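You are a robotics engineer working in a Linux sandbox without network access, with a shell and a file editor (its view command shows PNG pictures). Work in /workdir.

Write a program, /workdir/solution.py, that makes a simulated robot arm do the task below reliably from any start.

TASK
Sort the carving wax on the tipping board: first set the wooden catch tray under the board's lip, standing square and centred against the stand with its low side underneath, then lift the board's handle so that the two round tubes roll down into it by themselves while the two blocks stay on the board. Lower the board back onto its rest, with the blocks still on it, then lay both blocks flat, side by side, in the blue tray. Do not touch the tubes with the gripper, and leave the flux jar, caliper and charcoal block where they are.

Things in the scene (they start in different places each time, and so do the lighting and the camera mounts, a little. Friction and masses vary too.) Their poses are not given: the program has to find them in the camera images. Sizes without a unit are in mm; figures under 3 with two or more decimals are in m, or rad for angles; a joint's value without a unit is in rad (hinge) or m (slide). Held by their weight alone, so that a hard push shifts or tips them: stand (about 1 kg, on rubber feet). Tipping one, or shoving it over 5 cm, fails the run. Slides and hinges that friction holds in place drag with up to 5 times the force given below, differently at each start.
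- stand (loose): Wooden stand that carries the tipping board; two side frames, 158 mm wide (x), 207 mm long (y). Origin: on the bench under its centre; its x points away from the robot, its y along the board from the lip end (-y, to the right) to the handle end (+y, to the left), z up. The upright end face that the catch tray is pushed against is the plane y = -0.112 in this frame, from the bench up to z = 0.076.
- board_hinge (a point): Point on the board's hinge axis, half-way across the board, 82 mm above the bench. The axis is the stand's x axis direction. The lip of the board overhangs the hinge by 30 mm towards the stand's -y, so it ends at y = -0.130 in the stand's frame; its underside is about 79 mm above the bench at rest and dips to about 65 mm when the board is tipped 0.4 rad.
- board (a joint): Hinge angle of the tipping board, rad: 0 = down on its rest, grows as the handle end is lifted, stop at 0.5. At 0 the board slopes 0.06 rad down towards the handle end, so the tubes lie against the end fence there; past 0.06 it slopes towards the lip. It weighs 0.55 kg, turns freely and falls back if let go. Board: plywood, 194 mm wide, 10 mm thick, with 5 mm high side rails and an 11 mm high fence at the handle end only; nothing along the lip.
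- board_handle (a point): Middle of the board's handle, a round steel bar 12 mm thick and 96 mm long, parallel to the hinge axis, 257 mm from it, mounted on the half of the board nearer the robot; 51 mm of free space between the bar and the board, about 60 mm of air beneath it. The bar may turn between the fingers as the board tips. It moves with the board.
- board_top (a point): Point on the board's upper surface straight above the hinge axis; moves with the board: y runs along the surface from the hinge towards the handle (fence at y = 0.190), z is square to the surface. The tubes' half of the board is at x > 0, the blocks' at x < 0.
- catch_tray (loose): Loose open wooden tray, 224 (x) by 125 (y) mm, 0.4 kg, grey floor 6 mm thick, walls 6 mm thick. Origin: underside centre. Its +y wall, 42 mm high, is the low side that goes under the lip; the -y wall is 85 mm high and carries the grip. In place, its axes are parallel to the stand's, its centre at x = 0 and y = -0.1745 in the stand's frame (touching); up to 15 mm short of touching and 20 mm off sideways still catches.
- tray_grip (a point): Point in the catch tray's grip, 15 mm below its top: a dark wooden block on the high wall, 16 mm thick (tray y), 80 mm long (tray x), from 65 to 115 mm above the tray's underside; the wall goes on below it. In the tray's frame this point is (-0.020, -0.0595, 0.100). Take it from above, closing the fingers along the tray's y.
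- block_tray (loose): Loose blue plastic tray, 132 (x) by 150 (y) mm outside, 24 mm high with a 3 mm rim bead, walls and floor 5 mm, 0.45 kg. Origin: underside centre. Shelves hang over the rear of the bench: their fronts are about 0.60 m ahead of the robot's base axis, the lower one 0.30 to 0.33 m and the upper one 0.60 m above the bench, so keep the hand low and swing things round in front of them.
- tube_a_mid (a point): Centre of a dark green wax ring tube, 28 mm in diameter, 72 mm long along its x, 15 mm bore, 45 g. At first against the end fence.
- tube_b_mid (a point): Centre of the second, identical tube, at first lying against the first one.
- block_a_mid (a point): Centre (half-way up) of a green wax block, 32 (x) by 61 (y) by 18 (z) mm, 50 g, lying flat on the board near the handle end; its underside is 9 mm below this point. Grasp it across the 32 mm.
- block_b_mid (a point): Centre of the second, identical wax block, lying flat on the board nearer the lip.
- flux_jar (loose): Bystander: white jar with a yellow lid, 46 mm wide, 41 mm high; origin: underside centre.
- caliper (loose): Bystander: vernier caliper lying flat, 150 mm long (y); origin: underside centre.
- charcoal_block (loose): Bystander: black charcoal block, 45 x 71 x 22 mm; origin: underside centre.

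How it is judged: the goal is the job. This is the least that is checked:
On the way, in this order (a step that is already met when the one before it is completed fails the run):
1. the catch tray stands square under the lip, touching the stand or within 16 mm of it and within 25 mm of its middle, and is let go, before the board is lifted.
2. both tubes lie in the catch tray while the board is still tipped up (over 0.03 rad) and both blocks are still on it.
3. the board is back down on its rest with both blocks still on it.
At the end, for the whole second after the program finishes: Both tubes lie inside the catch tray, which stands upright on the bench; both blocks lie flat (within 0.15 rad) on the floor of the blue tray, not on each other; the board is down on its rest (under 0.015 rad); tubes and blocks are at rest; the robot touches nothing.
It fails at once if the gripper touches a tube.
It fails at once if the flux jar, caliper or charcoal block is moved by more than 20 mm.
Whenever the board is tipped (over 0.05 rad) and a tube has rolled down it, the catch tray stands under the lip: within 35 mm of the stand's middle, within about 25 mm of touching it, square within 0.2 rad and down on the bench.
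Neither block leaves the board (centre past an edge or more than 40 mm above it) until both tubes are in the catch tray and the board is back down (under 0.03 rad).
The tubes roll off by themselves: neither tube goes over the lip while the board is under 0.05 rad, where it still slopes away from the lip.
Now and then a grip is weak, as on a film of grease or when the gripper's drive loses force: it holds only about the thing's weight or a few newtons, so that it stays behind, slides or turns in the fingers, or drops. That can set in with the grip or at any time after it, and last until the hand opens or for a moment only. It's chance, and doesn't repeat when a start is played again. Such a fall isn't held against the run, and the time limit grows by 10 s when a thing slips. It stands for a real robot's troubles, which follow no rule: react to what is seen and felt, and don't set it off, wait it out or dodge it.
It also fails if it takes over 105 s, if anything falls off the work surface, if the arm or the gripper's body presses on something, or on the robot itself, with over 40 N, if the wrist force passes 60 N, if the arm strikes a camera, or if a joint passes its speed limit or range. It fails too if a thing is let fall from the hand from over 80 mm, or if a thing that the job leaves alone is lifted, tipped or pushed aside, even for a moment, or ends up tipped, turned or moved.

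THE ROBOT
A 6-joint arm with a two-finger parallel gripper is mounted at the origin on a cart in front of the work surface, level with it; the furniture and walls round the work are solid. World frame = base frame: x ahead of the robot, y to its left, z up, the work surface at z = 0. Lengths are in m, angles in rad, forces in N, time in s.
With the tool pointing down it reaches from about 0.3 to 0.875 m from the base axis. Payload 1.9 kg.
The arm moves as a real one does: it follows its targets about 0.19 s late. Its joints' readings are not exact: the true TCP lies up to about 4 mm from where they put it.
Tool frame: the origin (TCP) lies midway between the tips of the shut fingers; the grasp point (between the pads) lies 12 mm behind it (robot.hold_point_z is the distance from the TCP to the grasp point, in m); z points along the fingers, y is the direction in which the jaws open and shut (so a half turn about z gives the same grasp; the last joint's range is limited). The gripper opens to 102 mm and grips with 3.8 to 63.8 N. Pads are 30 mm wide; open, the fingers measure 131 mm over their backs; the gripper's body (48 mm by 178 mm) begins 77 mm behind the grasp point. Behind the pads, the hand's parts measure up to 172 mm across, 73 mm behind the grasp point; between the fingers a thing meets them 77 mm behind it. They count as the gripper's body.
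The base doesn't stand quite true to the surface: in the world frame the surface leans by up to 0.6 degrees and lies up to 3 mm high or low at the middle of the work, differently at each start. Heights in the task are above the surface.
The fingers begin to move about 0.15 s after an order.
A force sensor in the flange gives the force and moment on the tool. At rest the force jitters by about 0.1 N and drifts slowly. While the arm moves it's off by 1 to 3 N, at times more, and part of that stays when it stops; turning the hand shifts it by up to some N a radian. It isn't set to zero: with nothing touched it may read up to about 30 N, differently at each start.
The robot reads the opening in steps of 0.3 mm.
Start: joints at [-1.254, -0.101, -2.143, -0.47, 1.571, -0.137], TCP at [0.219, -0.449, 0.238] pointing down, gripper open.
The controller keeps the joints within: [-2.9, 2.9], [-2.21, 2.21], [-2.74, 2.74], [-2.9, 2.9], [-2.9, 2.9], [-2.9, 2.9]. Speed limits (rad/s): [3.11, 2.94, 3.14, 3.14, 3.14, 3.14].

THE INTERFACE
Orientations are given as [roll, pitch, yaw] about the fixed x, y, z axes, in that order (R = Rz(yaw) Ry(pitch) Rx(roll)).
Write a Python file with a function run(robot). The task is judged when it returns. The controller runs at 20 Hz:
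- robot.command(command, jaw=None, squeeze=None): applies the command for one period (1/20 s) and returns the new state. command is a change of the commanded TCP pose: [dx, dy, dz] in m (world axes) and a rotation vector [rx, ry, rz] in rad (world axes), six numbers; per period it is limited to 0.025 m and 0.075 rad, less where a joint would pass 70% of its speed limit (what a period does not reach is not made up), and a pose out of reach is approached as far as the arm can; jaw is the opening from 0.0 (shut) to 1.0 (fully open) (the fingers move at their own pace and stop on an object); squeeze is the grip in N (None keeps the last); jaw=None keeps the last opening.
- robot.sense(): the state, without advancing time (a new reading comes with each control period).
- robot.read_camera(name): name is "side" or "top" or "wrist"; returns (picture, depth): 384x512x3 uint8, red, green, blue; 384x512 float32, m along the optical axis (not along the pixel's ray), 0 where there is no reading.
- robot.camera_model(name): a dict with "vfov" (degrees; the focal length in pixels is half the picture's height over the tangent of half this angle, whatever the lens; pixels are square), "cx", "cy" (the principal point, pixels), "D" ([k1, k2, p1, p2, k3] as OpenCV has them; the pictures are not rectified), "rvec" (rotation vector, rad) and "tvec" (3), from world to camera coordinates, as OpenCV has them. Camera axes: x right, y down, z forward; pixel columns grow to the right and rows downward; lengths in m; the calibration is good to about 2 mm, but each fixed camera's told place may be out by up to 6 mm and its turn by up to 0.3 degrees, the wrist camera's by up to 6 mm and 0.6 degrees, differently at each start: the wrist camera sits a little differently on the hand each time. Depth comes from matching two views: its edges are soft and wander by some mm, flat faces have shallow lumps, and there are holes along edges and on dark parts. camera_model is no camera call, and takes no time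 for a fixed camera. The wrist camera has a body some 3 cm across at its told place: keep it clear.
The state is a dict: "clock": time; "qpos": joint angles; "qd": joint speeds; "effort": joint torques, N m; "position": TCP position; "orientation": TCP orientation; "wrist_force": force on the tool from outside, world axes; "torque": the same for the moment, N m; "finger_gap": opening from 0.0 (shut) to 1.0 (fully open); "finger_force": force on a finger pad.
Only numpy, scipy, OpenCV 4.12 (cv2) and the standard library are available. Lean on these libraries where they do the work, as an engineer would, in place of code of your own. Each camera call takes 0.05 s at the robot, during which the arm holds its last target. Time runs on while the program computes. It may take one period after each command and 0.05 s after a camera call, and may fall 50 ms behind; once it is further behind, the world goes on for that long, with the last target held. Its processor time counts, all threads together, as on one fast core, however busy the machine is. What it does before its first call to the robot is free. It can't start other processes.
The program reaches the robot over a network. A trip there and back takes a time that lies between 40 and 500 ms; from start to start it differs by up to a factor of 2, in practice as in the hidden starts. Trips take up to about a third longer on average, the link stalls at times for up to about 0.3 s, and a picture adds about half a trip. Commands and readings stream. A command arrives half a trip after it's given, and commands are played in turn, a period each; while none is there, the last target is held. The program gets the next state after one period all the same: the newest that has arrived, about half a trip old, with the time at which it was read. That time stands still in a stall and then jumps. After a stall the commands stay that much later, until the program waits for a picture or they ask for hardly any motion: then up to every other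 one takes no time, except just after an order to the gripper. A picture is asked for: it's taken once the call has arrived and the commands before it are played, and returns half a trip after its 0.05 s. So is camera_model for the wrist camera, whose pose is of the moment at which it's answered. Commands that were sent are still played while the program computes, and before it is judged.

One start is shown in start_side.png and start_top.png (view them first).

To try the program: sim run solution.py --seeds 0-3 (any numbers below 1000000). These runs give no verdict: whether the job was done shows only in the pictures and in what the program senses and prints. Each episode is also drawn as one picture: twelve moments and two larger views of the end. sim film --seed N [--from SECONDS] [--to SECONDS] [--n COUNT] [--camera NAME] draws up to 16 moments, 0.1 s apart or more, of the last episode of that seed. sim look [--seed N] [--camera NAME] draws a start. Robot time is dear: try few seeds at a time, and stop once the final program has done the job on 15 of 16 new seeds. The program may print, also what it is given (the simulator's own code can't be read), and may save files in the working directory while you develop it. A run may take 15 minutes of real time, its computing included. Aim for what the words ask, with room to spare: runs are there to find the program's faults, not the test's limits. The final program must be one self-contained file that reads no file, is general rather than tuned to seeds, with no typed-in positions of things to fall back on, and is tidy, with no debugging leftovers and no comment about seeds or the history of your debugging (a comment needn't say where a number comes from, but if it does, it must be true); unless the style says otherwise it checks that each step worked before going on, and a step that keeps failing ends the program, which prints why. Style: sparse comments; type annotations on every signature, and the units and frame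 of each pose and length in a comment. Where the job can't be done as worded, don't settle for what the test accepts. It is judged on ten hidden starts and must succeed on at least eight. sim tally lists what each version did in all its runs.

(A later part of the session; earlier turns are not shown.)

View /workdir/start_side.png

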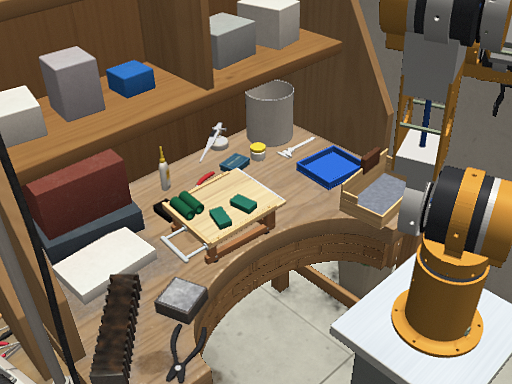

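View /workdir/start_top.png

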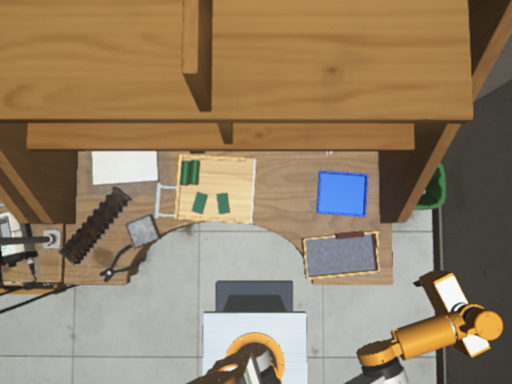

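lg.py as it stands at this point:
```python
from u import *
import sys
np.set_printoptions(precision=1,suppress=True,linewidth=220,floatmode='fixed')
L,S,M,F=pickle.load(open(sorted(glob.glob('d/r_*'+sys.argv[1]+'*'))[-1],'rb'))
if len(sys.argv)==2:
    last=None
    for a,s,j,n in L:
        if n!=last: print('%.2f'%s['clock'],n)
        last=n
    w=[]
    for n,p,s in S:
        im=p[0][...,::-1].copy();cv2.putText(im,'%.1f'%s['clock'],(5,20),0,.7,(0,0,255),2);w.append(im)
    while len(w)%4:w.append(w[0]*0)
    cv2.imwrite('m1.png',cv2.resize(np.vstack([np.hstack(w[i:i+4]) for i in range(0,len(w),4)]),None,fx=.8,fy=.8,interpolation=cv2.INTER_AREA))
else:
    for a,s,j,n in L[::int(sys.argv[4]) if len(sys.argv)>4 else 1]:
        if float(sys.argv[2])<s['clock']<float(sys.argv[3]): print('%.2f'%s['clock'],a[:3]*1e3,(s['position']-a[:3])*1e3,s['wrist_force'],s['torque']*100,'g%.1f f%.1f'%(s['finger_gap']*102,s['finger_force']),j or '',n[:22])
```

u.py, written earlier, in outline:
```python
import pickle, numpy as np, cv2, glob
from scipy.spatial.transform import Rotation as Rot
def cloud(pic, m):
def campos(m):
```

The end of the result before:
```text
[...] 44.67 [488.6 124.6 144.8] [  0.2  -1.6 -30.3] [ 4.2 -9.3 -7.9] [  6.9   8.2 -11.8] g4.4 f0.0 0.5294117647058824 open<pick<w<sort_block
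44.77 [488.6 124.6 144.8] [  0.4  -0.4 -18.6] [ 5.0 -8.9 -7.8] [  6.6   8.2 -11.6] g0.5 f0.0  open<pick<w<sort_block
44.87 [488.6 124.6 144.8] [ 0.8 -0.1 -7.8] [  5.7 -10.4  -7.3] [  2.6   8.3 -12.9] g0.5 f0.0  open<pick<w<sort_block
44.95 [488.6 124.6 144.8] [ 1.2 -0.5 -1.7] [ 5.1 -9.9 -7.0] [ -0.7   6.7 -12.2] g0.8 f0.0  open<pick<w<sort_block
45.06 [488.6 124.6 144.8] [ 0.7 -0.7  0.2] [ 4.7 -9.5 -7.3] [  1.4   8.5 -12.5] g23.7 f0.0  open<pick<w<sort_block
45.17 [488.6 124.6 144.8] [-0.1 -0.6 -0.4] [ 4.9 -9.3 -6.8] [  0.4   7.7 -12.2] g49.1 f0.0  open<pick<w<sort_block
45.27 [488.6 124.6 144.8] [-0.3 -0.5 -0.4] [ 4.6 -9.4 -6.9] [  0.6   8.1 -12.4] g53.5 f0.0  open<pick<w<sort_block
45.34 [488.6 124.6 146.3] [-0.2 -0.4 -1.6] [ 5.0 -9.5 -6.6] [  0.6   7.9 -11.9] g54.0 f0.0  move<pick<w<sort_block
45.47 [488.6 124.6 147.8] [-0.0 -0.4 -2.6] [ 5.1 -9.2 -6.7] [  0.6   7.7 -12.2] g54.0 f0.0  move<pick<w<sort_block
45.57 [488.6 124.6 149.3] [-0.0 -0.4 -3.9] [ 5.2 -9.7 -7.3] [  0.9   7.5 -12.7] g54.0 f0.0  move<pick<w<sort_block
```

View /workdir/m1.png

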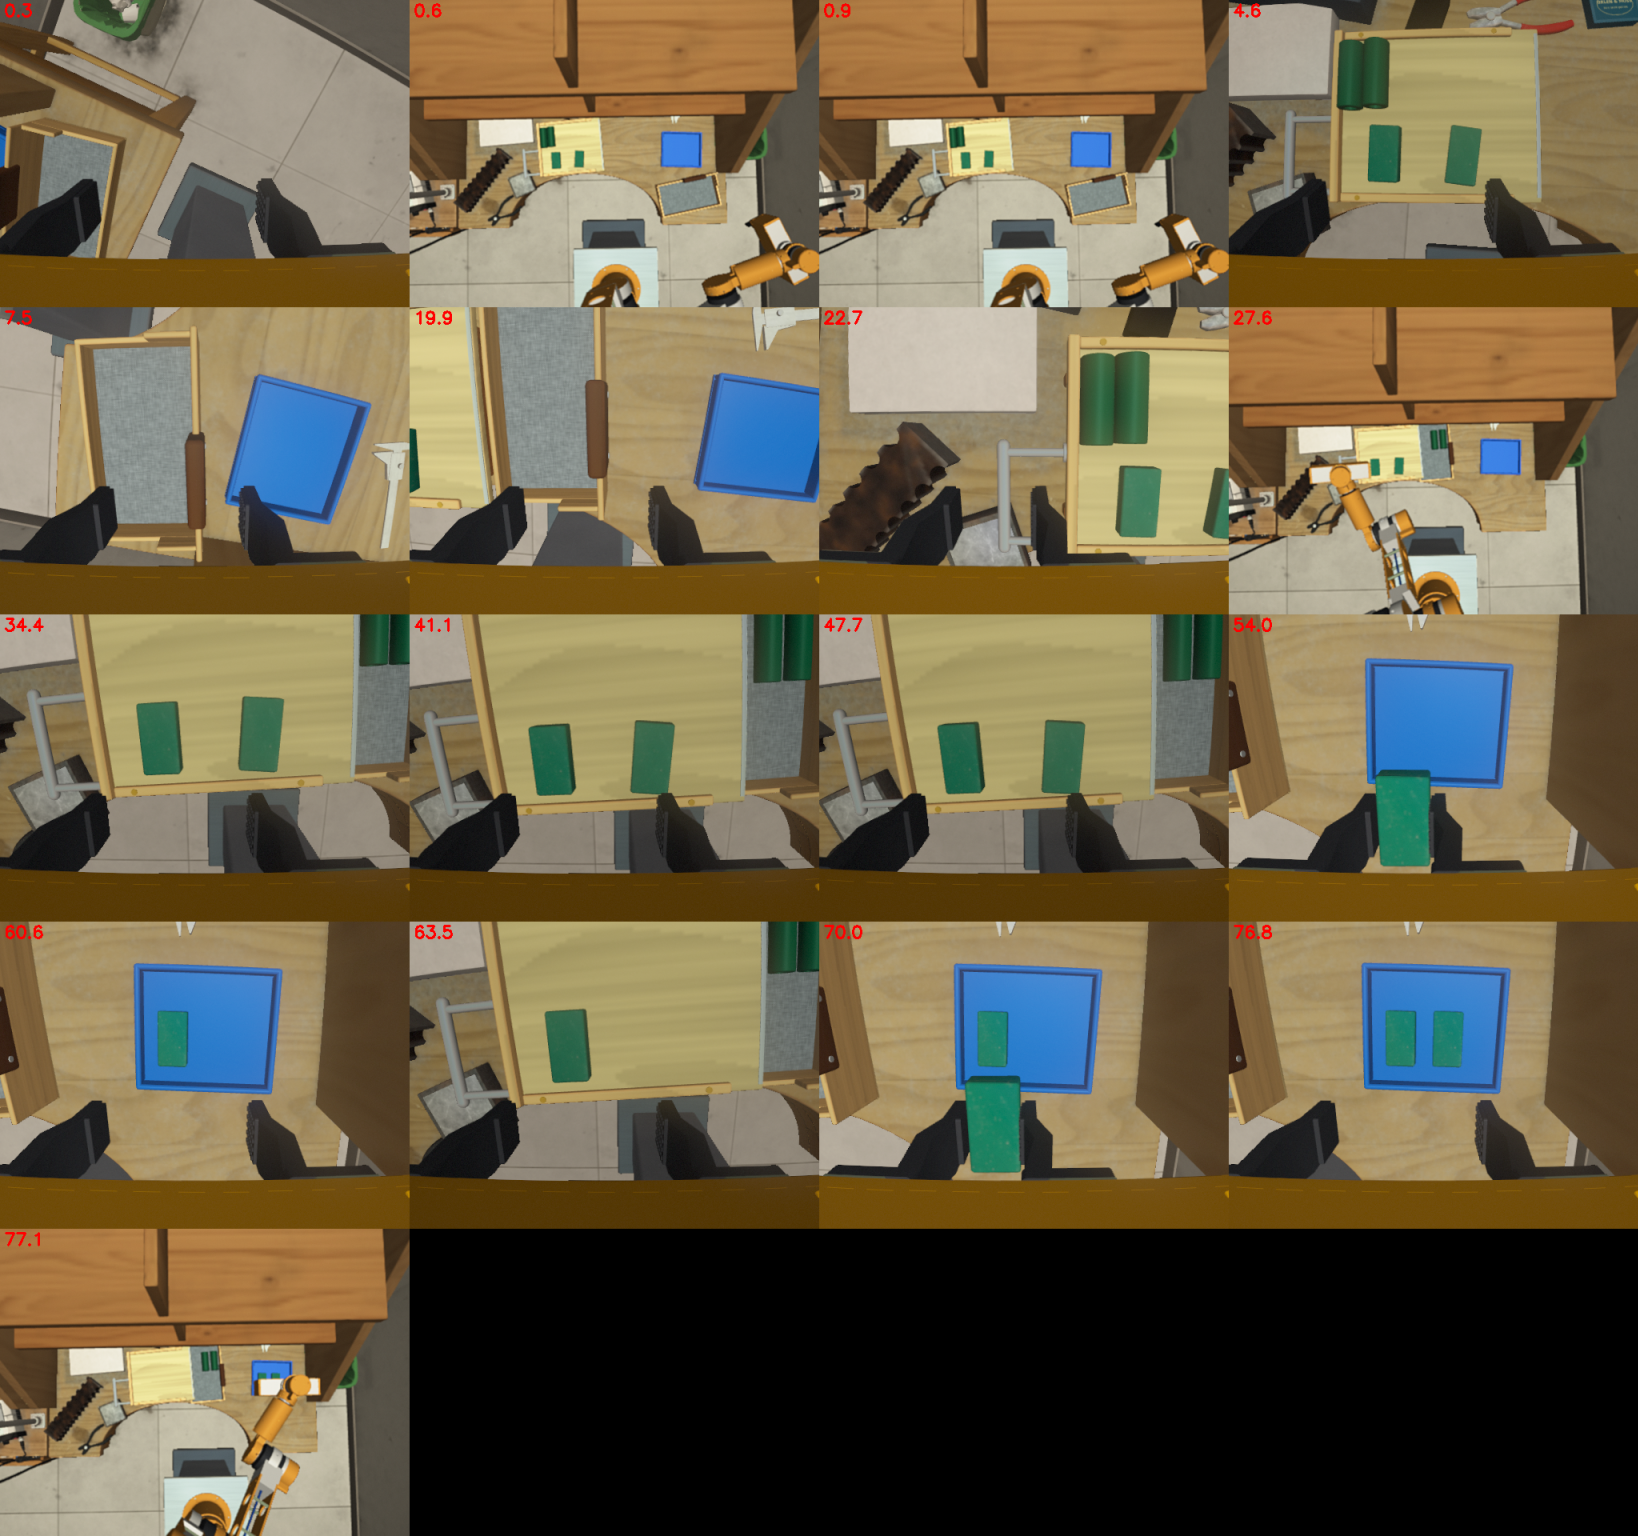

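```bash
cd /workdir; python3 lg.py 17267 9.3 18 2 | cut -c1-135;  python3 lg.py 17267 24.7 32 3| cut -c1-135; python3 lg.py 17267 56.6 58.3 | cut -c1-135
cat > t3.py <<'E'
from u import *
import sys, solution as s
np.set_printoptions(precision=4,suppress=True,linewidth=200)
class Fake:
    hold_point_z=.0115
    def __init__(x,S,M): x.S=S;x.M=M;x.i=0;x.st=M['wrist'][1]
    def camera_model(x,n): return x.M[n][0]
    def read_camera(x,n): x.st=x.S[x.i][2]; return x.S[x.i][1]
    def sense(x): return x.st
def views(key):
    L,S,M,F=pickle.load(open(sorted(glob.glob('d/r_*'+key+'*'))[-1],'rb'))
    f=Fake(S,M);C=s.Cameras(f)
    for i in range(1,len(S)):
        f.i=i;yield S[i],(C.top() if S[i][0]=='top' else C.wrist()),[s.Frame(*x) for x in F],C
if __name__=='__main__':
    fr=s.fit_rectangle
    def spy(xy,n): r=fr(xy,n);print('     rect',sys._getframe(1).f_code.co_name,r[0],round(r[1],3),r[2]);return r
    s.fit_rectangle=spy
    for (n,p,st),v,F,C in views(sys.argv[1]):
        print(n,st['clock'])
        if st['clock']<7:s.find_stand(v,.03)
        if n=='top':
            s.find_catch_floor(v);print('   areas',s.green_area(v,F[0],(0.01, -0.125, 0.065), (0.11, 0.11, 0.22))/s.TUBE_AREA,s.green_area(v,F[1],(-0.115, -0.065, -0.01), (0.115, 0.065, 0.06))/s.TUBE_AREA,s.board_angle(v,F[0]))
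        else: s.find_catch_tray(v,0);s.find_blocks(v)
        s.find_blue_tray(v,.02)
        h=cv2.cvtColor(cv2.blur(p[0],(2,2)),cv2.COLOR_RGB2HSV);g=h[(h[...,0]>55)&(h[...,0]<96)&(h[...,1]>60)&v.band(0,.13)]
        if len(g)>100:print('   green',np.percentile(g,[2,50,98],axis=0).T.tolist())
E
python3 t3.py 17267
```

```text
9.38 [ 410.5 -285.8   90.1] [ 0.4 -0.6  1.3] [-3.8 -5.1 -6.4] [-11.8   3.1   4.6] g49.9 f0.0  close<carry_catch_tray
9.48 [ 410.5 -285.8   90.1] [ 0.3 -0.5  1.1] [-3.2 -4.9 -6.3] [-11.7   2.4   4.4] g49.9 f0.0  close<carry_catch_tray
9.57 [ 410.5 -285.8   90.1] [ 0.2 -0.5  0.9] [-3.1 -5.2 -6.2] [-12.0   2.3   4.5] g41.7 f0.0  close<carry_catch_tray
9.64 [ 410.5 -285.8   90.1] [ 0.2 -0.5  0.9] [-3.1 -5.1 -6.3] [-12.0   2.5   5.0] g22.4 f0.0  close<carry_catch_tray
9.74 [ 410.5 -285.8   90.1] [ 0.2 -0.6  0.9] [-2.1 -5.0 -5.2] [-16.1  16.9   5.1] g15.7 f59.9  close<carry_catch_tray
9.88 [ 410.5 -285.8   90.1] [ 0.1 -0.6  0.9] [-2.0 -4.8 -5.3] [-18.4  11.8   5.6] g15.7 f59.9  close<carry_catch_tray
9.98 [ 410.5 -285.8   92.1] [ 0.2 -0.6 -1.1] [-1.8 -4.8 -5.2] [-18.3   8.1   5.2] g15.7 f59.9  move<carry_catch_tray<
10.08 [ 410.5 -285.8   96.1] [ 0.2 -0.6 -5.1] [-1.5 -5.1 -4.9] [-19.5   5.9   4.8] g15.7 f59.9  move<carry_catch_tray<
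10.19 [ 410.5 -285.8   99.5] [ 0.2 -0.6 -8.5] [-1.7 -4.8 -5.4] [-19.0   6.4   4.4] g15.7 f59.9  move<carry_catch_tray<
10.27 [ 410.5 -285.8  100.1] [-0.2 -0.3 -9.0] [-2.2 -6.1 -7.9] [-38.3   1.2  13.7] g15.7 f59.9  move<carry_catch_tray<
10.38 [ 410.8 -283.7  100.1] [-1.5 -1.5 -7.4] [ -3.0  -4.9 -11.6] [-12.9 -15.1   4.2] g15.7 f59.9  move<carry_catch_tray<
10.47 [ 411.8 -278.6  100.1] [-2.0 -6.9 -3.6] [ -3.0  -4.9 -11.4] [-16.9 -16.5   4.1] g15.7 f59.9  move<carry_catch_tray<
10.57 [ 413.9 -271.0  100.1] [ -3.3 -15.3   0.0] [ -3.4  -5.2 -11.7] [-24.7 -16.7   5.7] g15.7 f59.9  move<carry_catch_tray<
10.68 [ 416.8 -261.6  100.1] [ -5.8 -23.9   0.9] [ -3.8  -5.8 -11.6] [-24.9 -16.0   5.7] g15.7 f59.9  move<carry_catch_tray<
10.77 [ 419.9 -252.8  100.1] [ -8.3 -29.8   0.9] [ -4.0  -5.2 -11.7] [-22.7 -16.8   6.1] g15.7 f59.9  move<carry_catch_tray<
10.88 [ 422.2 -244.4  100.0] [ -9.3 -31.2   0.5] [ -3.3  -6.0 -11.7] [-25.0 -14.3   4.2] g15.7 f59.9  move<carry_catch_tray<
10.97 [ 423.4 -236.5  100.0] [ -8.9 -32.6   0.3] [-2.9 -4.7 -9.6] [-21.1 -14.0   4.0] g15.7 f59.9  move<carry_catch_tray<
11.06 [ 424.5 -228.8  100.0] [ -7.4 -32.5   0.4] [ -4.4  -5.0 -10.4] [-21.5 -15.0   2.0] g15.7 f59.9  move<carry_catch_tray<
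11.18 [ 425.7 -221.3  100.0] [ -5.4 -30.0   0.5] [ -2.7  -5.1 -10.7] [-20.6 -16.0   1.1] g15.7 f59.9  move<carry_catch_tray<
11.28 [ 427.0 -213.9  100.0] [ -4.7 -28.4   0.4] [ -1.5  -4.3 -10.9] [-22.2 -14.4  -0.6] g15.7 f59.9  move<carry_catch_tray<
11.38 [ 428.3 -206.5   99.9] [ -4.6 -28.0   0.4] [ -1.3  -4.8 -10.4] [-22.4 -13.3  -1.4] g15.7 f59.9  move<carry_catch_tray<
11.47 [ 429.7 -199.1   99.9] [ -4.9 -28.3   0.5] [ -0.5  -5.6 -12.4] [-24.2 -11.8  -2.8] g15.7 f59.9  move<carry_catch_tray<
11.58 [ 431.6 -192.0   99.9] [ -5.5 -27.4   0.5] [ -1.2  -4.5 -11.1] [-24.6 -10.2  -3.4] g15.7 f59.9  move<carry_catch_tray<
11.68 [ 434.4 -185.2   99.9] [ -7.0 -26.8   0.5] [ -1.4  -6.1 -11.7] [-26.6  -8.8  -4.3] g15.7 f59.9  move<carry_catch_tray<
11.77 [ 437.8 -178.7   99.8] [ -9.3 -27.1   0.5] [  0.1  -5.0 -10.6] [-26.5  -6.2  -5.2] g15.7 f59.9  move<carry_catch_tray<
11.88 [ 441.9 -172.7   99.8] [-11.6 -25.2   0.5] [ -0.7  -4.8 -10.4] [-26.2  -5.2  -5.8] g15.7 f59.9  move<carry_catch_tray<
11.96 [ 446.7 -167.2   99.8] [-14.6 -24.9   0.6] [  1.4  -5.5 -10.3] [-26.0  -4.4  -7.0] g15.7 f59.9  move<carry_catch_tray<
12.08 [ 452.0 -162.3   99.8] [-16.4 -21.4   0.6] [  1.6  -5.1 -13.0] [-27.0  -4.1  -7.5] g15.7 f59.9  move<carry_catch_tray<
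12.16 [ 457.9 -157.9   99.8] [-20.1 -20.8   0.6] [  1.4  -4.8 -12.1] [-25.5  -0.4  -8.4] g15.7 f59.9  move<carry_catch_tray<
12.28 [ 464.2 -154.1   99.7] [-21.0 -17.3   0.8] [  1.4  -5.5 -11.6] [-26.3  -0.6  -7.8] g15.7 f59.9  move<carry_catch_tray<
12.38 [ 470.2 -149.4   99.7] [-21.7 -16.8   1.1] [  2.3  -5.9 -11.9] [-26.8   0.7  -9.7] g15.7 f59.9  move<carry_catch_tray<
12.47 [ 475.7 -143.6   99.7] [-22.3 -18.2   1.0] [  1.2  -5.7 -11.4] [-26.4   2.6  -9.5] g15.7 f59.9  move<carry_catch_tray<
12.54 [ 480.8 -136.4   99.7] [-23.5 -22.5   1.0] [  1.4  -5.9 -10.6] [-27.1   3.4  -9.9] g15.7 f59.9  move<carry_catch_tray<
12.68 [ 486.1 -128.3   99.7] [-20.3 -24.5   0.9] [  2.2  -6.7 -10.4] [-28.9   3.3 -11.6] g15.7 f59.9  move<carry_catch_tray<
12.78 [ 492.2 -120.1   99.6] [-20.7 -27.5   0.8] [  2.2  -7.2 -10.8] [-29.2   5.3 -11.6] g15.7 f59.9  move<carry_catch_tray<
12.87 [ 499.2 -112.0   99.6] [-23.3 -30.3   0.8] [  3.8  -7.1 -11.8] [-29.0   6.4 -11.6] g15.7 f59.9  move<carry_catch_tray<
12.98 [ 507.2 -104.1   99.6] [-25.0 -29.7   0.8] [  4.0  -8.9 -10.7] [-28.0   8.2 -13.7] g15.7 f59.9  move<carry_catch_tray<
13.06 [516.0 -96.5  99.6] [-29.5 -31.4   0.9] [  2.8  -6.9 -11.4] [-26.5  10.2 -11.7] g15.7 f59.9  move<carry_catch_tray<
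13.18 [524.0 -90.2  99.6] [-29.6 -27.8   1.0] [  3.7  -6.5 -10.6] [-25.3  12.8 -12.1] g15.7 f59.9  move<carry_catch_tray<
13.28 [529.6 -86.1  99.5] [-28.5 -24.5   0.9] [  4.7  -6.9 -11.3] [-24.4  12.8 -12.6] g15.7 f59.9  move<carry_catch_tray<
13.36 [532.5 -84.1  99.5] [-24.7 -20.1   0.9] [  4.3  -8.0 -11.3] [-23.7  13.1 -13.1] g15.7 f59.9  move<carry_catch_tray<
13.48 [532.8 -83.2  99.4] [-14.8 -12.1   1.0] [  3.3  -9.2 -11.2] [-20.4   9.1 -12.6] g15.7 f59.9  move<carry_catch_tray<
13.58 [532.6 -80.0  98.5] [-7.9 -9.7  1.6] [  3.2  -8.8 -11.3] [-19.4   8.5 -14.3] g15.7 f59.9  move<carry_catch_tray<
13.64 [532.2 -76.1  97.5] [ -4.7 -11.3   2.6] [  5.0  -8.5 -12.0] [-18.6   7.8 -14.3] g15.7 f59.9  move<carry_catch_tray<
13.78 [531.9 -72.3  96.4] [ -0.8 -12.2   3.5] [  5.0  -9.0 -11.6] [-22.2  11.1 -14.1] g15.7 f59.9  move<carry_catch_tray<
13.88 [531.7 -69.4  95.7] [  0.1 -13.1   3.8] [  4.7  -9.2 -11.4] [-24.5  17.9 -12.3] g15.7 f59.9  move<carry_catch_tray<
13.98 [531.6 -68.9  95.5] [  0.9 -10.4   3.7] [  4.6  -8.9 -10.4] [-25.2  12.0 -13.4] g15.7 f59.9  settle<carry_catch_tra
14.07 [531.6 -68.9  95.5] [ 0.9 -7.0  2.9] [  4.8  -8.8 -10.9] [-22.7  13.1 -12.6] g15.7 f59.9  settle<carry_catch_tra
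14.17 [531.6 -68.9  95.5] [ 0.4 -3.6  1.7] [ 5.2 -8.9 -9.9] [-19.4  15.5 -12.2] g15.7 f59.9  settle<carry_catch_tra
14.28 [531.6 -68.9  95.5] [ 0.2 -1.3  1.0] [  4.2  -8.7 -11.0] [-19.2  15.2 -12.5] g15.7 f59.9  settle<carry_catch_tra
14.38 [531.6 -68.9  95.5] [ 0.2 -0.8  0.9] [  4.0  -8.9 -11.0] [-21.9  15.5 -13.3] g15.7 f59.9  force<touch<w<carry_ca
14.48 [531.6 -68.9  95.5] [ 0.2 -0.7  0.9] [  4.0  -8.9 -11.6] [-22.8  15.2 -13.5] g15.7 f59.9  force<touch<w<carry_ca
14.57 [531.6 -68.5  95.5] [ 0.2 -1.0  0.8] [  3.8  -9.2 -11.3] [-22.0  14.6 -13.1] g15.7 f59.9  move<touch<w<carry_cat
14.68 [531.6 -67.8  95.5] [ 0.2 -1.7  0.8] [  4.2  -9.0 -11.3] [-22.7  15.5 -13.0] g15.7 f59.9  move<touch<w<carry_cat
14.78 [531.5 -67.1  95.5] [ 0.3 -2.3  0.8] [  4.4  -9.3 -11.1] [-22.2  15.4 -12.6] g15.7 f59.9  move<touch<w<carry_cat
14.86 [531.4 -66.4  95.5] [ 0.3 -2.8  0.8] [  4.5  -9.0 -11.1] [-23.5  14.8 -12.5] g15.7 f59.9  move<touch<w<carry_cat
14.99 [531.4 -65.7  95.5] [ 0.3 -2.8  0.6] [  4.5  -9.0 -11.0] [-22.7  14.8 -13.2] g15.7 f59.9  move<touch<w<carry_cat
15.07 [531.3 -65.0  95.5] [ 0.3 -3.0  0.5] [  4.8  -9.1 -11.2] [-22.9  14.5 -13.2] g15.7 f59.9  move<touch<w<carry_cat
15.18 [531.3 -64.3  95.5] [ 0.2 -2.9  0.3] [  4.5  -9.5 -11.4] [-22.9  14.4 -13.5] g15.7 f59.9  move<touch<w<carry_cat
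15.28 [531.2 -63.6  95.5] [ 0.2 -2.9  0.2] [  4.1  -8.8 -11.8] [-22.5  16.6 -12.8] g15.7 f59.9  move<touch<w<carry_cat
15.39 [531.2 -62.9  95.5] [ 0.2 -2.9  0.4] [  4.7  -9.4 -11.3] [-22.2  14.1 -13.2] g15.7 f59.9  move<touch<w<carry_cat
15.48 [531.1 -62.2  95.5] [ 0.3 -3.1  0.6] [  4.5 -10.6 -11.1] [-51.9  19.5 -19.3] g15.7 f59.9  move<touch<w<carry_cat
15.53 [531.0 -61.5  95.5] [ 0.4 -3.6  0.7] [  4.3 -10.9 -11.3] [-71.9  22.8 -23.3] g15.7 f59.9  move<touch<w<carry_cat
15.67 [531.1 -62.0  95.5] [ 0.3 -2.7  0.9] [  3.6 -13.4 -11.1] [-134.0   28.4  -38.6] g15.7 f59.9  move<touch<w<carry_cat
15.78 [531.3 -64.5  95.5] [0.2 0.2 1.1] [  4.4 -14.9 -11.4] [-186.5   11.5  -42.6] g15.7 f60.0  move<touch<w<carry_cat
15.88 [531.3 -65.0  95.5] [0.2 1.2 1.2] [  4.8 -14.8 -11.5] [-191.5   -0.8  -35.7] g15.7 f60.0  force<touch<w<carry_ca
15.98 [531.3 -65.0  95.5] [0.1 1.5 1.2] [  5.0 -14.3 -11.7] [-182.8   -3.1  -38.0] g15.7 f60.0  force<touch<w<carry_ca
16.08 [531.3 -65.0  94.9] [0.1 1.4 1.7] [  4.8 -13.1 -12.3] [-138.0    5.3  -49.4] g15.7 f60.0  move<touch<w<carry_cat
16.18 [531.3 -65.0  93.7] [0.1 1.0 2.9] [  4.4 -11.5 -12.0] [-102.9    7.8  -38.7] g15.7 f60.0  move<touch<w<carry_cat
16.27 [531.3 -65.0  92.5] [0.0 0.7 3.9] [  4.9 -10.1 -11.3] [-67.9  -0.8 -32.6] g15.7 f59.9  move<touch<w<carry_cat
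16.38 [531.3 -65.0  91.3] [-0.1  0.5  4.4] [  4.8 -10.0 -10.9] [-46.9   6.0 -23.2] g15.7 f59.9  move<touch<w<carry_cat
16.45 [531.3 -65.0  90.1] [-0.2  0.4  4.9] [  4.7  -9.3 -11.0] [-36.2  13.4 -17.0] g15.7 f59.9  move<touch<w<carry_cat
16.58 [531.3 -65.0  88.9] [0.1 0.2 4.8] [  4.3  -8.8 -11.1] [-22.8  14.5 -12.6] g15.7 f59.9  move<touch<w<carry_cat
16.64 [531.3 -65.0  87.7] [0.2 0.0 5.4] [  4.8  -8.6 -10.7] [-22.5  14.7 -12.4] g15.7 f59.9  move<touch<w<carry_cat
16.77 [531.3 -65.0  86.7] [ 0.7 -0.2  5.2] [  4.7  -9.0 -11.0] [-22.7  13.0 -13.5] g15.7 f59.9  move<touch<w<carry_cat
16.88 [531.3 -65.0  86.5] [ 0.6 -0.4  4.0] [  4.6  -8.9 -11.0] [-22.6  14.1 -12.8] g15.7 f59.9  move<touch<w<carry_cat
16.98 [531.3 -65.0  87.4] [ 0.9 -0.5  2.6] [ 1.6 -8.1 -1.7] [  2.5  97.7 -11.3] g15.7 f59.9  move<touch<w<carry_cat
17.08 [531.3 -65.0  89.7] [ 1.7 -0.7  0.3] [-0.8 -7.4  6.9] [ 21.5 183.7  -9.1] g15.7 f59.9  move<touch<w<carry_cat
17.18 [531.3 -65.0  90.0] [ 2.1 -0.8 -0.0] [-1.7 -6.5  9.5] [ 28.0 210.4  -8.3] g15.7 f59.9 0.4901960784313726 open<let_go<carry_catc
17.26 [531.3 -65.0  90.0] [ 2.1 -0.8 -0.0] [ 0.4 -6.9  5.7] [ 24.4 169.9  -9.1] g15.7 f59.9  open<let_go<carry_catc
17.38 [531.3 -65.0  90.0] [ 1.5 -0.7  0.2] [ 5.8 -9.0 -7.7] [-26.8   9.8 -11.0] g15.7 f59.9  open<let_go<carry_catc
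17.48 [531.3 -65.0  90.0] [ 0.6 -0.5  0.2] [ 4.7 -8.5 -6.3] [ -4.0   9.0 -12.0] g18.0 f0.0  open<let_go<carry_catc
17.58 [531.3 -65.0  90.0] [ 0.6 -0.5  0.8] [ 4.9 -8.6 -6.8] [ -1.6   7.7 -12.9] g42.2 f0.0  open<let_go<carry_catc
17.68 [531.3 -65.0  90.0] [ 0.5 -0.5  0.9] [ 4.2 -8.6 -7.0] [ -1.3   8.7 -12.9] g49.1 f0.0  open<let_go<carry_catc
17.78 [529.6 -65.0  91.6] [ 2.1 -0.5 -0.8] [ 4.9 -8.1 -6.9] [ -1.2   8.0 -11.5] g49.9 f0.0  move<let_go<carry_catc
17.86 [523.5 -65.0  93.8] [ 8.1 -0.5 -3.0] [ 4.8 -8.2 -6.7] [ -1.3   8.6 -11.7] g49.9 f0.0  move<let_go<carry_catc
17.97 [513.2 -65.0  96.5] [18.4 -0.5 -5.6] [ 4.9 -8.1 -6.8] [ -2.2   7.7 -12.5] g49.9 f0.0  move<let_go<carry_catc
24.80 [488.3 326.2  54.7] [ 0.3 -0.4  1.4] [ 3.8 -8.4 -5.9] [ -1.2  21.9 -13.5] g45.0 f0.0  close<take_handle<w<ti
24.96 [488.3 326.2  54.7] [ 0.2 -0.4  1.0] [ 4.4 -8.5 -5.6] [ -0.8  21.2 -13.0] g44.5 f0.0  close<take_handle<w<ti
25.10 [488.3 326.2  54.7] [ 0.1 -0.3  0.9] [ 8.6 -7.1 -7.2] [136.4 -16.2   1.6] g12.6 f6.5  close<take_handle<w<ti
25.23 [488.3 326.2  54.7] [ 0.1 -0.2  0.9] [ 3.2 -7.6 -5.3] [ 23.6  33.2 -16.0] g11.6 f25.0  close<take_handle<w<ti
25.38 [488.3 326.4  57.2] [ 0.1 -0.4 -1.6] [ 3.6 -7.6 -5.1] [ 22.6  32.4 -16.7] g11.6 f25.0  move<swing<roll_tubes<
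25.54 [488.2 327.1  64.6] [ 0.2 -1.1 -9.1] [ 3.5 -7.6 -5.3] [ 22.7  33.4 -15.6] g11.6 f25.0  move<swing<roll_tubes<
25.69 [488.2 327.5  72.1] [ -0.2  -1.3 -15.8] [ 6.4 -9.9 -9.6] [-37.1  -5.9 -21.7] g11.6 f25.0  move<swing<roll_tubes<
25.82 [488.2 327.7  79.6] [ -0.4  -1.1 -18.6] [ 3.0 -8.6 -9.8] [-13.5  29.3 -15.7] g11.6 f25.0  move<swing<roll_tubes<
26.00 [488.2 327.7  87.1] [ -0.2  -0.5 -16.8] [ 2.0 -7.9 -9.2] [  8.5  58.9 -12.5] g11.6 f25.0  move<swing<roll_tubes<
26.14 [488.2 327.5  94.6] [ -0.1  -0.1 -17.1] [  2.2  -8.6 -10.3] [ 14.3  60.2 -11.8] g11.6 f25.0  move<swing<roll_tubes<
26.30 [488.2 327.1 102.1] [  0.0   0.3 -16.8] [ 2.6 -8.4 -9.7] [  9.7  60.6 -12.2] g11.6 f25.0  move<swing<roll_tubes<
26.45 [488.3 326.4 109.3] [  0.0   0.7 -16.5] [  1.7  -7.9 -10.0] [  5.0  61.2 -11.1] g11.6 f25.0  move<swing<roll_tubes<
26.60 [488.3 326.3 111.3] [  0.1   0.5 -11.1] [ 2.2 -7.4 -9.9] [  1.2  60.4 -10.3] g11.6 f25.0  force<roll_tubes<w<tip
26.75 [488.3 326.3 111.3] [ 0.4 -0.2 -3.8] [ 1.3 -8.7 -9.2] [ -0.7  62.9 -12.3] g11.6 f25.0  force<roll_tubes<w<tip
26.80 [488.3 326.3 111.3] [ 0.5 -0.4 -1.8] [ 1.6 -9.0 -8.4] [ -1.2  62.5 -11.8] g11.6 f25.0  force<roll_tubes<w<tip
27.02 [488.3 326.3 111.3] [ 0.5 -0.4  0.7] [ 3.6 -8.1 -9.1] [ -1.5  34.8 -18.1] g11.6 f25.0  force<roll_tubes<w<tip
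27.20 [488.3 326.3 111.3] [ 0.4 -0.3  0.8] [ 3.8 -8.7 -8.8] [ -4.6  34.2 -19.2] g11.6 f25.0  force<roll_tubes<w<tip
27.63 [488.3 326.3 111.3] [ 0.2 -0.4  0.9] [ 4.2 -7.8 -8.7] [  7.8  23.3 -18.6] g11.6 f25.0  force<roll_tubes<w<tip
27.80 [488.3 326.3 111.3] [ 0.2 -0.4  0.9] [ 4.3 -7.5 -8.9] [ 15.1  21.3 -17.6] g11.6 f25.0  force<roll_tubes<w<tip
27.95 [488.3 326.3 111.3] [ 0.2 -0.4  0.9] [ 3.9 -7.4 -8.8] [ 18.1  23.4 -16.4] g11.6 f25.0  force<roll_tubes<w<tip
28.09 [488.3 326.3 110.5] [ 0.2 -0.5  1.7] [ 4.1 -7.4 -8.3] [ 16.9  22.8 -16.0] g11.6 f25.0  move<swing<lower_board
28.25 [488.2 326.9 103.9] [ 0.2 -1.1  8.3] [ 4.1 -7.5 -8.6] [ 17.9  21.5 -16.5] g11.6 f25.0  move<swing<lower_board
28.35 [488.2 327.4  96.4] [ 0.3 -1.7 15.7] [ 4.0 -7.0 -8.0] [ 28.0  32.9 -11.8] g11.6 f25.0  move<swing<lower_board
28.55 [488.2 327.7  88.9] [ 0.3 -2.3 17.4] [ 3.8 -8.0 -7.3] [26.7 31.7 -9.7] g11.6 f25.0  move<swing<lower_board
28.70 [488.2 327.7  81.4] [ 0.0 -1.3 17.9] [ 4.0 -7.4 -8.2] [ 28.3  20.7 -11.2] g11.6 f25.0  move<swing<lower_board
28.86 [488.2 327.6  73.9] [-0.1 -0.5 17.8] [ 4.1 -6.6 -6.7] [ 32.5  23.5 -11.1] g11.6 f25.0  move<swing<lower_board
28.99 [488.2 327.4  70.1] [-0.1 -0.1 15.2] [ 3.5 -6.5 -6.9] [34.7 37.8 -9.5] g11.6 f25.0  move<swing<lower_board
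29.14 [488.2 327.4  70.1] [-0.0 -0.1  7.8] [ 2.9 -6.7 -7.8] [35.4 52.4 -9.2] g11.6 f25.0  settle<lower_board<w<t
29.30 [488.2 327.4  70.1] [-0.1 -0.3  2.2] [ 2.8 -7.1 -8.2] [ 24.6  34.2 -12.0] g11.6 f25.0  settle<lower_board<w<t
29.43 [488.2 327.4  70.1] [-0.0 -0.4  1.1] [ 2.3 -6.7 -7.7] [38.2 54.1 -9.6] g11.6 f25.0  settle<lower_board<w<t
29.60 [488.2 327.4  70.1] [ 0.2 -0.5  1.1] [ 2.4 -6.6 -7.5] [ 39.8  61.8 -10.0] g11.6 f25.0  force<touch<w<lower_bo
29.73 [488.2 327.3  68.6] [ 0.2 -0.4  2.5] [ 2.2 -6.4 -7.9] [ 39.2  61.5 -10.2] g11.6 f25.0  move<touch<w<lower_boa
29.90 [488.2 327.1  66.4] [ 0.2 -0.2  4.5] [ 2.2 -6.6 -8.0] [ 40.7  61.2 -10.6] g11.6 f25.0  move<touch<w<lower_boa
30.04 [488.2 326.9  64.1] [ 0.3 -0.1  6.1] [ 2.4 -6.6 -7.5] [ 40.9  61.5 -11.9] g11.6 f25.0  move<touch<w<lower_boa
30.19 [488.3 326.7  61.9] [ 0.2 -0.0  6.3] [ 2.2 -6.2 -8.3] [ 41.9  53.9 -11.1] g11.6 f25.0  move<touch<w<lower_boa
30.34 [488.3 326.5  59.6] [0.2 0.0 6.3] [ 3.0 -6.2 -8.1] [ 44.5  49.4 -11.7] g11.6 f25.0  move<touch<w<lower_boa
30.48 [488.3 326.3  57.4] [0.1 0.1 6.6] [ 3.7 -5.8 -7.7] [ 45.7  48.7 -11.0] g11.6 f25.0  move<touch<w<lower_boa
30.65 [488.3 326.1  55.2] [0.1 0.0 6.2] [ 2.9 -5.8 -7.3] [ 46.9  49.5 -11.0] g11.6 f25.0  move<touch<w<lower_boa
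30.79 [488.3 326.0  53.1] [0.1 0.0 6.2] [ 2.6 -6.7 -7.2] [ 47.1  49.4 -11.3] g11.6 f25.0  move<touch<w<lower_boa
30.95 [488.3 325.9  52.6] [ 0.1 -0.1  4.3] [ 3.1 -6.5 -8.4] [ 48.4  50.2 -10.8] g11.6 f25.0  touch<w<lower_board<w
31.10 [488.3 326.0  53.4] [ 0.5 -0.1  1.9] [-2.5 -8.7  4.2] [  4.8 131.1 -21.4] g11.6 f25.0  move<touch<w<lower_boa
31.21 [488.3 326.2  55.5] [ 0.9 -0.1 -0.3] [-3.6 -8.5  4.6] [  0.4 141.0 -29.6] g11.6 f25.0  move<touch<w<lower_boa
31.40 [488.3 326.2  55.5] [ 0.9 -0.1 -0.3] [-2.8 -9.5  3.9] [ -5.3 125.5 -30.1] g11.6 f25.0  open<lower_board<w<tip
31.55 [488.3 326.2  55.5] [ 0.5 -0.5  0.1] [ 4.3 -6.9 -7.0] [ 45.4  13.8 -11.1] g11.8 f3.7  open<lower_board<w<tip
31.69 [488.3 326.2  55.5] [ 0.7 -0.7  0.7] [ 3.1 -8.6 -6.1] [  0.6  21.5 -13.8] g39.6 f0.0  open<lower_board<w<tip
31.85 [488.3 326.2  56.6] [ 0.6 -0.5 -0.2] [ 3.2 -8.3 -5.9] [  0.4  21.4 -13.3] g44.7 f0.0  move<lower_board<w<tip
56.65 [ 511.3 -222.2   16.7] [ 0.3 -0.5  7.0] [ 4.8 -9.4 -7.1] [ -0.8   6.2 -12.7] g31.9 f19.9  move<touch<w<put_down
56.70 [ 511.3 -222.2   15.8] [ 0.2 -0.4  6.9] [ 4.6 -9.2 -7.1] [ -1.3   7.4 -12.3] g31.9 f19.9  move<touch<w<put_down
56.75 [ 511.3 -222.2   14.9] [ 0.1 -0.4  6.9] [ 5.0 -9.3 -6.4] [ -0.5   8.1 -12.9] g31.9 f19.9  move<touch<w<put_down
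56.79 [ 511.3 -222.2   14.0] [ 0.1 -0.4  7.0] [ 4.7 -9.7 -6.8] [ -0.9   6.9 -12.9] g31.9 f19.9  move<touch<w<put_down
56.83 [ 511.3 -222.2   13.1] [ 0.1 -0.4  7.3] [ 4.8 -9.1 -6.8] [ -0.6   7.0 -12.3] g31.9 f19.9  move<touch<w<put_down
56.88 [ 511.3 -222.2   12.2] [ 0.1 -0.4  7.3] [ 4.6 -9.1 -6.0] [ -0.7   6.8 -11.8] g31.9 f19.9  move<touch<w<put_down
56.95 [ 511.3 -222.2   11.3] [ 0.1 -0.4  6.9] [ 4.5 -9.1 -6.1] [ -1.0   7.0 -11.6] g31.9 f19.9  move<touch<w<put_down
57.00 [ 511.3 -222.2   10.4] [ 0.1 -0.4  7.0] [ 4.5 -9.6 -6.8] [ -0.7   7.4 -11.9] g31.9 f19.9  move<touch<w<put_down
57.05 [ 511.3 -222.2    9.6] [ 0.1 -0.4  6.9] [ 4.7 -9.8 -7.0] [ -1.4   8.2 -12.0] g31.9 f19.9  move<touch<w<put_down
57.10 [ 511.3 -222.2    9.1] [ 0.1 -0.4  6.6] [ 4.4 -8.8 -6.8] [ -0.7   7.3 -10.9] g31.9 f19.9  move<touch<w<put_down
57.14 [ 511.3 -222.2    8.8] [ 0.1 -0.4  6.2] [ 4.5 -9.4 -7.0] [ -0.8   7.4 -11.8] g31.9 f19.9  move<touch<w<put_down
57.19 [ 511.3 -222.2    8.8] [ 0.2 -0.4  5.4] [ 5.0 -8.4 -7.4] [ -1.3   7.2 -11.9] g31.9 f19.9  touch<w<put_down<w
57.25 [ 511.3 -222.2    8.8] [ 0.2 -0.4  4.4] [ 4.4 -9.0 -7.3] [ -1.0   7.6 -12.3] g31.9 f19.9  touch<w<put_down<w
57.28 [ 511.3 -222.2    8.8] [ 0.2 -0.4  3.9] [ 5.0 -8.7 -7.5] [ -1.2   7.0 -12.0] g31.9 f19.9  touch<w<put_down<w
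57.32 [ 511.3 -222.2    8.8] [ 0.2 -0.4  3.3] [ 5.2 -8.9 -7.4] [ -1.0   7.1 -11.4] g31.9 f19.9  touch<w<put_down<w
57.37 [ 511.3 -222.2    8.8] [ 0.5 -0.6  2.9] [ 3.0 -7.4  3.2] [ 37.5  75.4 -12.2] g31.9 f19.9  touch<w<put_down<w
57.45 [ 511.3 -222.2    9.7] [ 1.3 -1.2  2.0] [ 1.7 -7.8  5.7] [ 35.6  85.1 -13.8] g31.9 f20.0  move<touch<w<put_down
57.50 [ 511.3 -222.2   10.6] [ 1.5 -1.3  1.0] [ 1.3 -7.5  6.2] [ 37.1  94.2 -12.3] g31.9 f20.0  move<touch<w<put_down
57.54 [ 511.3 -222.2   11.6] [ 1.6 -1.4  0.0] [ 1.1 -7.0  7.0] [ 42.9 104.0 -12.3] g31.9 f20.0  move<touch<w<put_down
57.60 [ 511.3 -222.2   11.7] [ 1.7 -1.4 -0.1] [ 1.2 -7.1  7.2] [ 42.5 101.2 -12.2] g31.9 f20.0  move<touch<w<put_down
57.65 [ 511.3 -222.2   11.7] [ 1.7 -1.5 -0.1] [ 1.0 -7.0  7.3] [ 41.8 104.4 -12.2] g31.9 f20.0 0.37254901960784315 open<let_go<put_down
57.70 [ 511.3 -222.2   11.7] [ 1.7 -1.5 -0.1] [ 1.0 -7.1  7.0] [ 40.8 103.6 -11.8] g31.9 f20.0  open<let_go<put_down<w
57.74 [ 511.3 -222.2   11.7] [ 1.7 -1.5 -0.1] [ 2.7 -7.7  2.4] [ 22.0  73.7 -12.6] g31.9 f20.0  open<let_go<put_down<w
57.80 [ 511.3 -222.2   11.7] [ 1.5 -1.4  0.0] [ 5.5 -8.9 -4.5] [ -4.5   1.2 -11.6] g31.9 f20.0  open<let_go<put_down<w
57.85 [ 511.3 -222.2   11.7] [ 1.2 -1.2  0.0] [ 4.8 -8.9 -6.3] [ -0.4   7.0 -11.6] g31.9 f20.0  open<let_go<put_down<w
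57.90 [ 511.3 -222.2   11.7] [ 0.9 -0.9  0.1] [ 4.5 -8.4 -6.8] [ -0.4   7.6 -11.6] g31.9 f20.0  open<let_go<put_down<w
57.95 [ 511.3 -222.2   11.7] [ 0.7 -0.9  0.4] [ 4.2 -9.0 -6.7] [ -0.9   7.9 -11.7] g33.9 f0.0  open<let_go<put_down<w
58.00 [ 511.3 -222.2   11.7] [ 0.6 -0.8  0.6] [ 4.3 -9.0 -6.6] [ -0.7   7.5 -12.4] g36.5 f0.0  open<let_go<put_down<w
58.04 [ 511.3 -222.2   12.8] [ 0.6 -0.8 -0.4] [ 4.1 -8.8 -6.4] [ -1.2   7.1 -12.1] g37.3 f0.0  move<let_go<put_down<w
58.10 [ 511.3 -222.2   14.9] [ 0.5 -0.7 -2.4] [ 4.3 -9.6 -6.1] [ -1.0   7.5 -12.3] g37.8 f0.0  move<let_go<put_down<w
58.15 [ 511.3 -222.2   18.1] [ 0.4 -0.7 -5.7] [ 4.3 -9.3 -6.2] [ -1.2   7.5 -12.6] g38.1 f0.0  move<let_go<put_down<w
58.20 [ 511.3 -222.2   22.4] [  0.3  -0.6 -10.0] [ 4.5 -9.1 -6.6] [ -0.8   8.0 -11.6] g38.1 f0.0  move<let_go<put_down<w
58.23 [ 511.2 -222.2   27.8] [  0.4  -0.6 -15.3] [ 4.6 -8.9 -6.7] [ -0.7   6.9 -12.1] g38.1 f0.0  move<let_go<put_down<w
top 0.6083
     rect find_stand [0.5286 0.1639] 0.081 [0.18   0.2119]
     rect find_catch_floor [0.039  0.0088] -0.034 [0.209  0.3031]
     rect find_catch_floor [ 0.3382 -0.2742] 0.186 [0.1004 0.2025]
   areas 1.3494600785807485 0.0 0.002800716087810594
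   green [[57.0, 74.0, 78.0], [83.0, 173.0, 196.0], [56.120000000000005, 115.0, 138.0]]
top 0.9083
     rect find_stand [0.5279 0.1644] 0.076 [0.1806 0.2155]
     rect find_catch_floor [0.0364 0.0095] -0.006 [0.2084 0.3057]
     rect find_catch_floor [ 0.3386 -0.2734] 0.19 [0.1022 0.2019]
   areas 1.3511580330068393 0.0 0.004305195755418531
     rect find_blue_tray [ 0.5161 -0.2521] -0.069 [0.1276 0.15  ]
   green [[57.0, 74.0, 78.0], [83.0, 173.0, 195.0], [56.1, 115.0, 137.0]]
wrist 4.5917
     rect find_stand [0.5333 0.156 ] 0.082 [0.1848 0.2214]
     rect find_blocks [-0.0001  0.    ] 0.059 [0.0537 0.027 ]
     rect find_blocks [0.0016 0.0002] -0.042 [0.0476 0.0258]
   green [[58.0, 71.0, 93.0], [80.0, 128.0, 187.0], [56.0, 90.0, 108.0]]
wrist 7.475
     rect find_catch_tray [ 0.4105 -0.2858] 0.167 [0.0097 0.071 ]
     rect find_blue_tray [ 0.5182 -0.2597] -0.045 [0.132  0.1488]
wrist 19.8917
     rect find_catch_tray [ 0.5319 -0.0653] 0.08 [0.0708 0.0097]
     rect find_blue_tray [ 0.522  -0.2577] -0.032 [0.1323 0.1485]
   green [[61.56, 80.0, 81.0], [81.56, 206.0, 224.0], [58.0, 66.0, 85.43999999999994]]
wrist 22.6833
     rect find_catch_tray [0.5919 0.227 ] 0.113 [0.0259 0.0145]
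     rect find_blocks [-0.0006  0.0005] 0.063 [0.055  0.0263]
     rect find_blocks [ 0.0003 -0.0002] 0.077 [0.0433 0.0141]
     rect find_blocks [0.005  0.0022] 0.168 [0.0487 0.0104]
   green [[56.920000000000016, 68.0, 75.0], [91.0, 114.0, 142.0], [71.0, 109.0, 131.0]]
top 27.5583
     rect find_catch_floor [ 0.0348 -0.0264] 0.021 [0.2118 0.2278]
     rect find_catch_floor [ 0.5346 -0.0018] 0.106 [0.1969 0.0932]
   areas 0.0 1.5290263238259487 0.23401852633780829
     rect find_blue_tray [ 0.5144 -0.2523] -0.058 [0.1296 0.1485]
   green [[63.0, 73.0, 78.0], [65.0, 171.0, 188.0], [65.0, 102.0, 138.0]]
wrist 34.3833
     rect find_blocks [-0.0006  0.0001] 0.049 [0.0545 0.0281]
     rect find_blocks [-0.0001  0.001 ] -0.06 [0.0531 0.0266]
     rect find_blocks [0.0004 0.0011] 0.103 [0.0442 0.0083]
   green [[61.0, 73.0, 77.0], [91.0, 131.0, 213.0], [37.0, 106.0, 112.0]]
wrist 41.125
     rect find_blocks [-0.0008  0.0001] 0.062 [0.0547 0.0284]
     rect find_blocks [0.0001 0.0001] -0.044 [0.0541 0.0268]
   green [[62.0, 74.0, 79.0], [85.0, 155.0, 226.0], [36.0, 98.0, 106.0]]
wrist 47.6583
     rect find_blocks [-0.0007  0.0002] 0.043 [0.0543 0.0285]
     rect find_blocks [0.0008 0.0005] -0.033 [0.0537 0.0272]
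   green [[62.0, 74.0, 79.0], [86.0, 155.0, 227.0], [37.0, 98.0, 107.0]]
wrist 53.95
     rect find_blue_tray [ 0.5201 -0.2596] -0.034 [0.1312 0.1491]
wrist 60.5833
     rect find_blocks [-0.0005  0.0002] -0.039 [0.0542 0.0263]
     rect find_blue_tray [ 0.5201 -0.2592] -0.038 [0.1314 0.1491]
   green [[81.0, 83.0, 87.0], [160.0, 188.0, 212.0], [117.0, 129.0, 133.0]]
wrist 63.55
     rect find_blocks [-0.0006 -0.    ] 0.061 [0.0548 0.0278]
     rect find_blocks [-0.0002  0.0008] 0.096 [0.044  0.0092]
   green [[61.0, 75.0, 77.0], [89.0, 153.0, 221.0], [32.0, 98.0, 106.0]]
wrist 70.0
     rect find_blocks [-0.0006  0.0001] -0.018 [0.054  0.0268]
     rect find_blue_tray [ 0.5197 -0.2599] -0.033 [0.1318 0.1491]
   green [[81.0, 83.0, 87.0], [159.0, 189.0, 209.0], [119.0, 132.0, 136.0]]
wrist 76.8333
     rect find_blocks [-0.0006 -0.    ] -0.042 [0.054  0.0259]
     rect find_blocks [-0.0004 -0.0001] -0.023 [0.0547 0.0259]
     rect find_blue_tray [ 0.5201 -0.2593] -0.03 [0.131  0.1489]
   green [[81.0, 84.0, 88.0], [164.0, 193.0, 214.0], [117.0, 129.0, 133.0]]
top 77.0917
     rect find_catch_floor [0.066  0.0078] 0.072 [0.1598 0.3013]
     rect find_catch_floor [ 0.5339 -0.0016] 0.11 [0.1949 0.0955]
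   areas 0.0 1.500860976410054 0.009048852901073899
   green [[72.0, 73.0, 92.0], [64.0, 169.0, 189.0], [64.0, 87.0, 124.0]]
```

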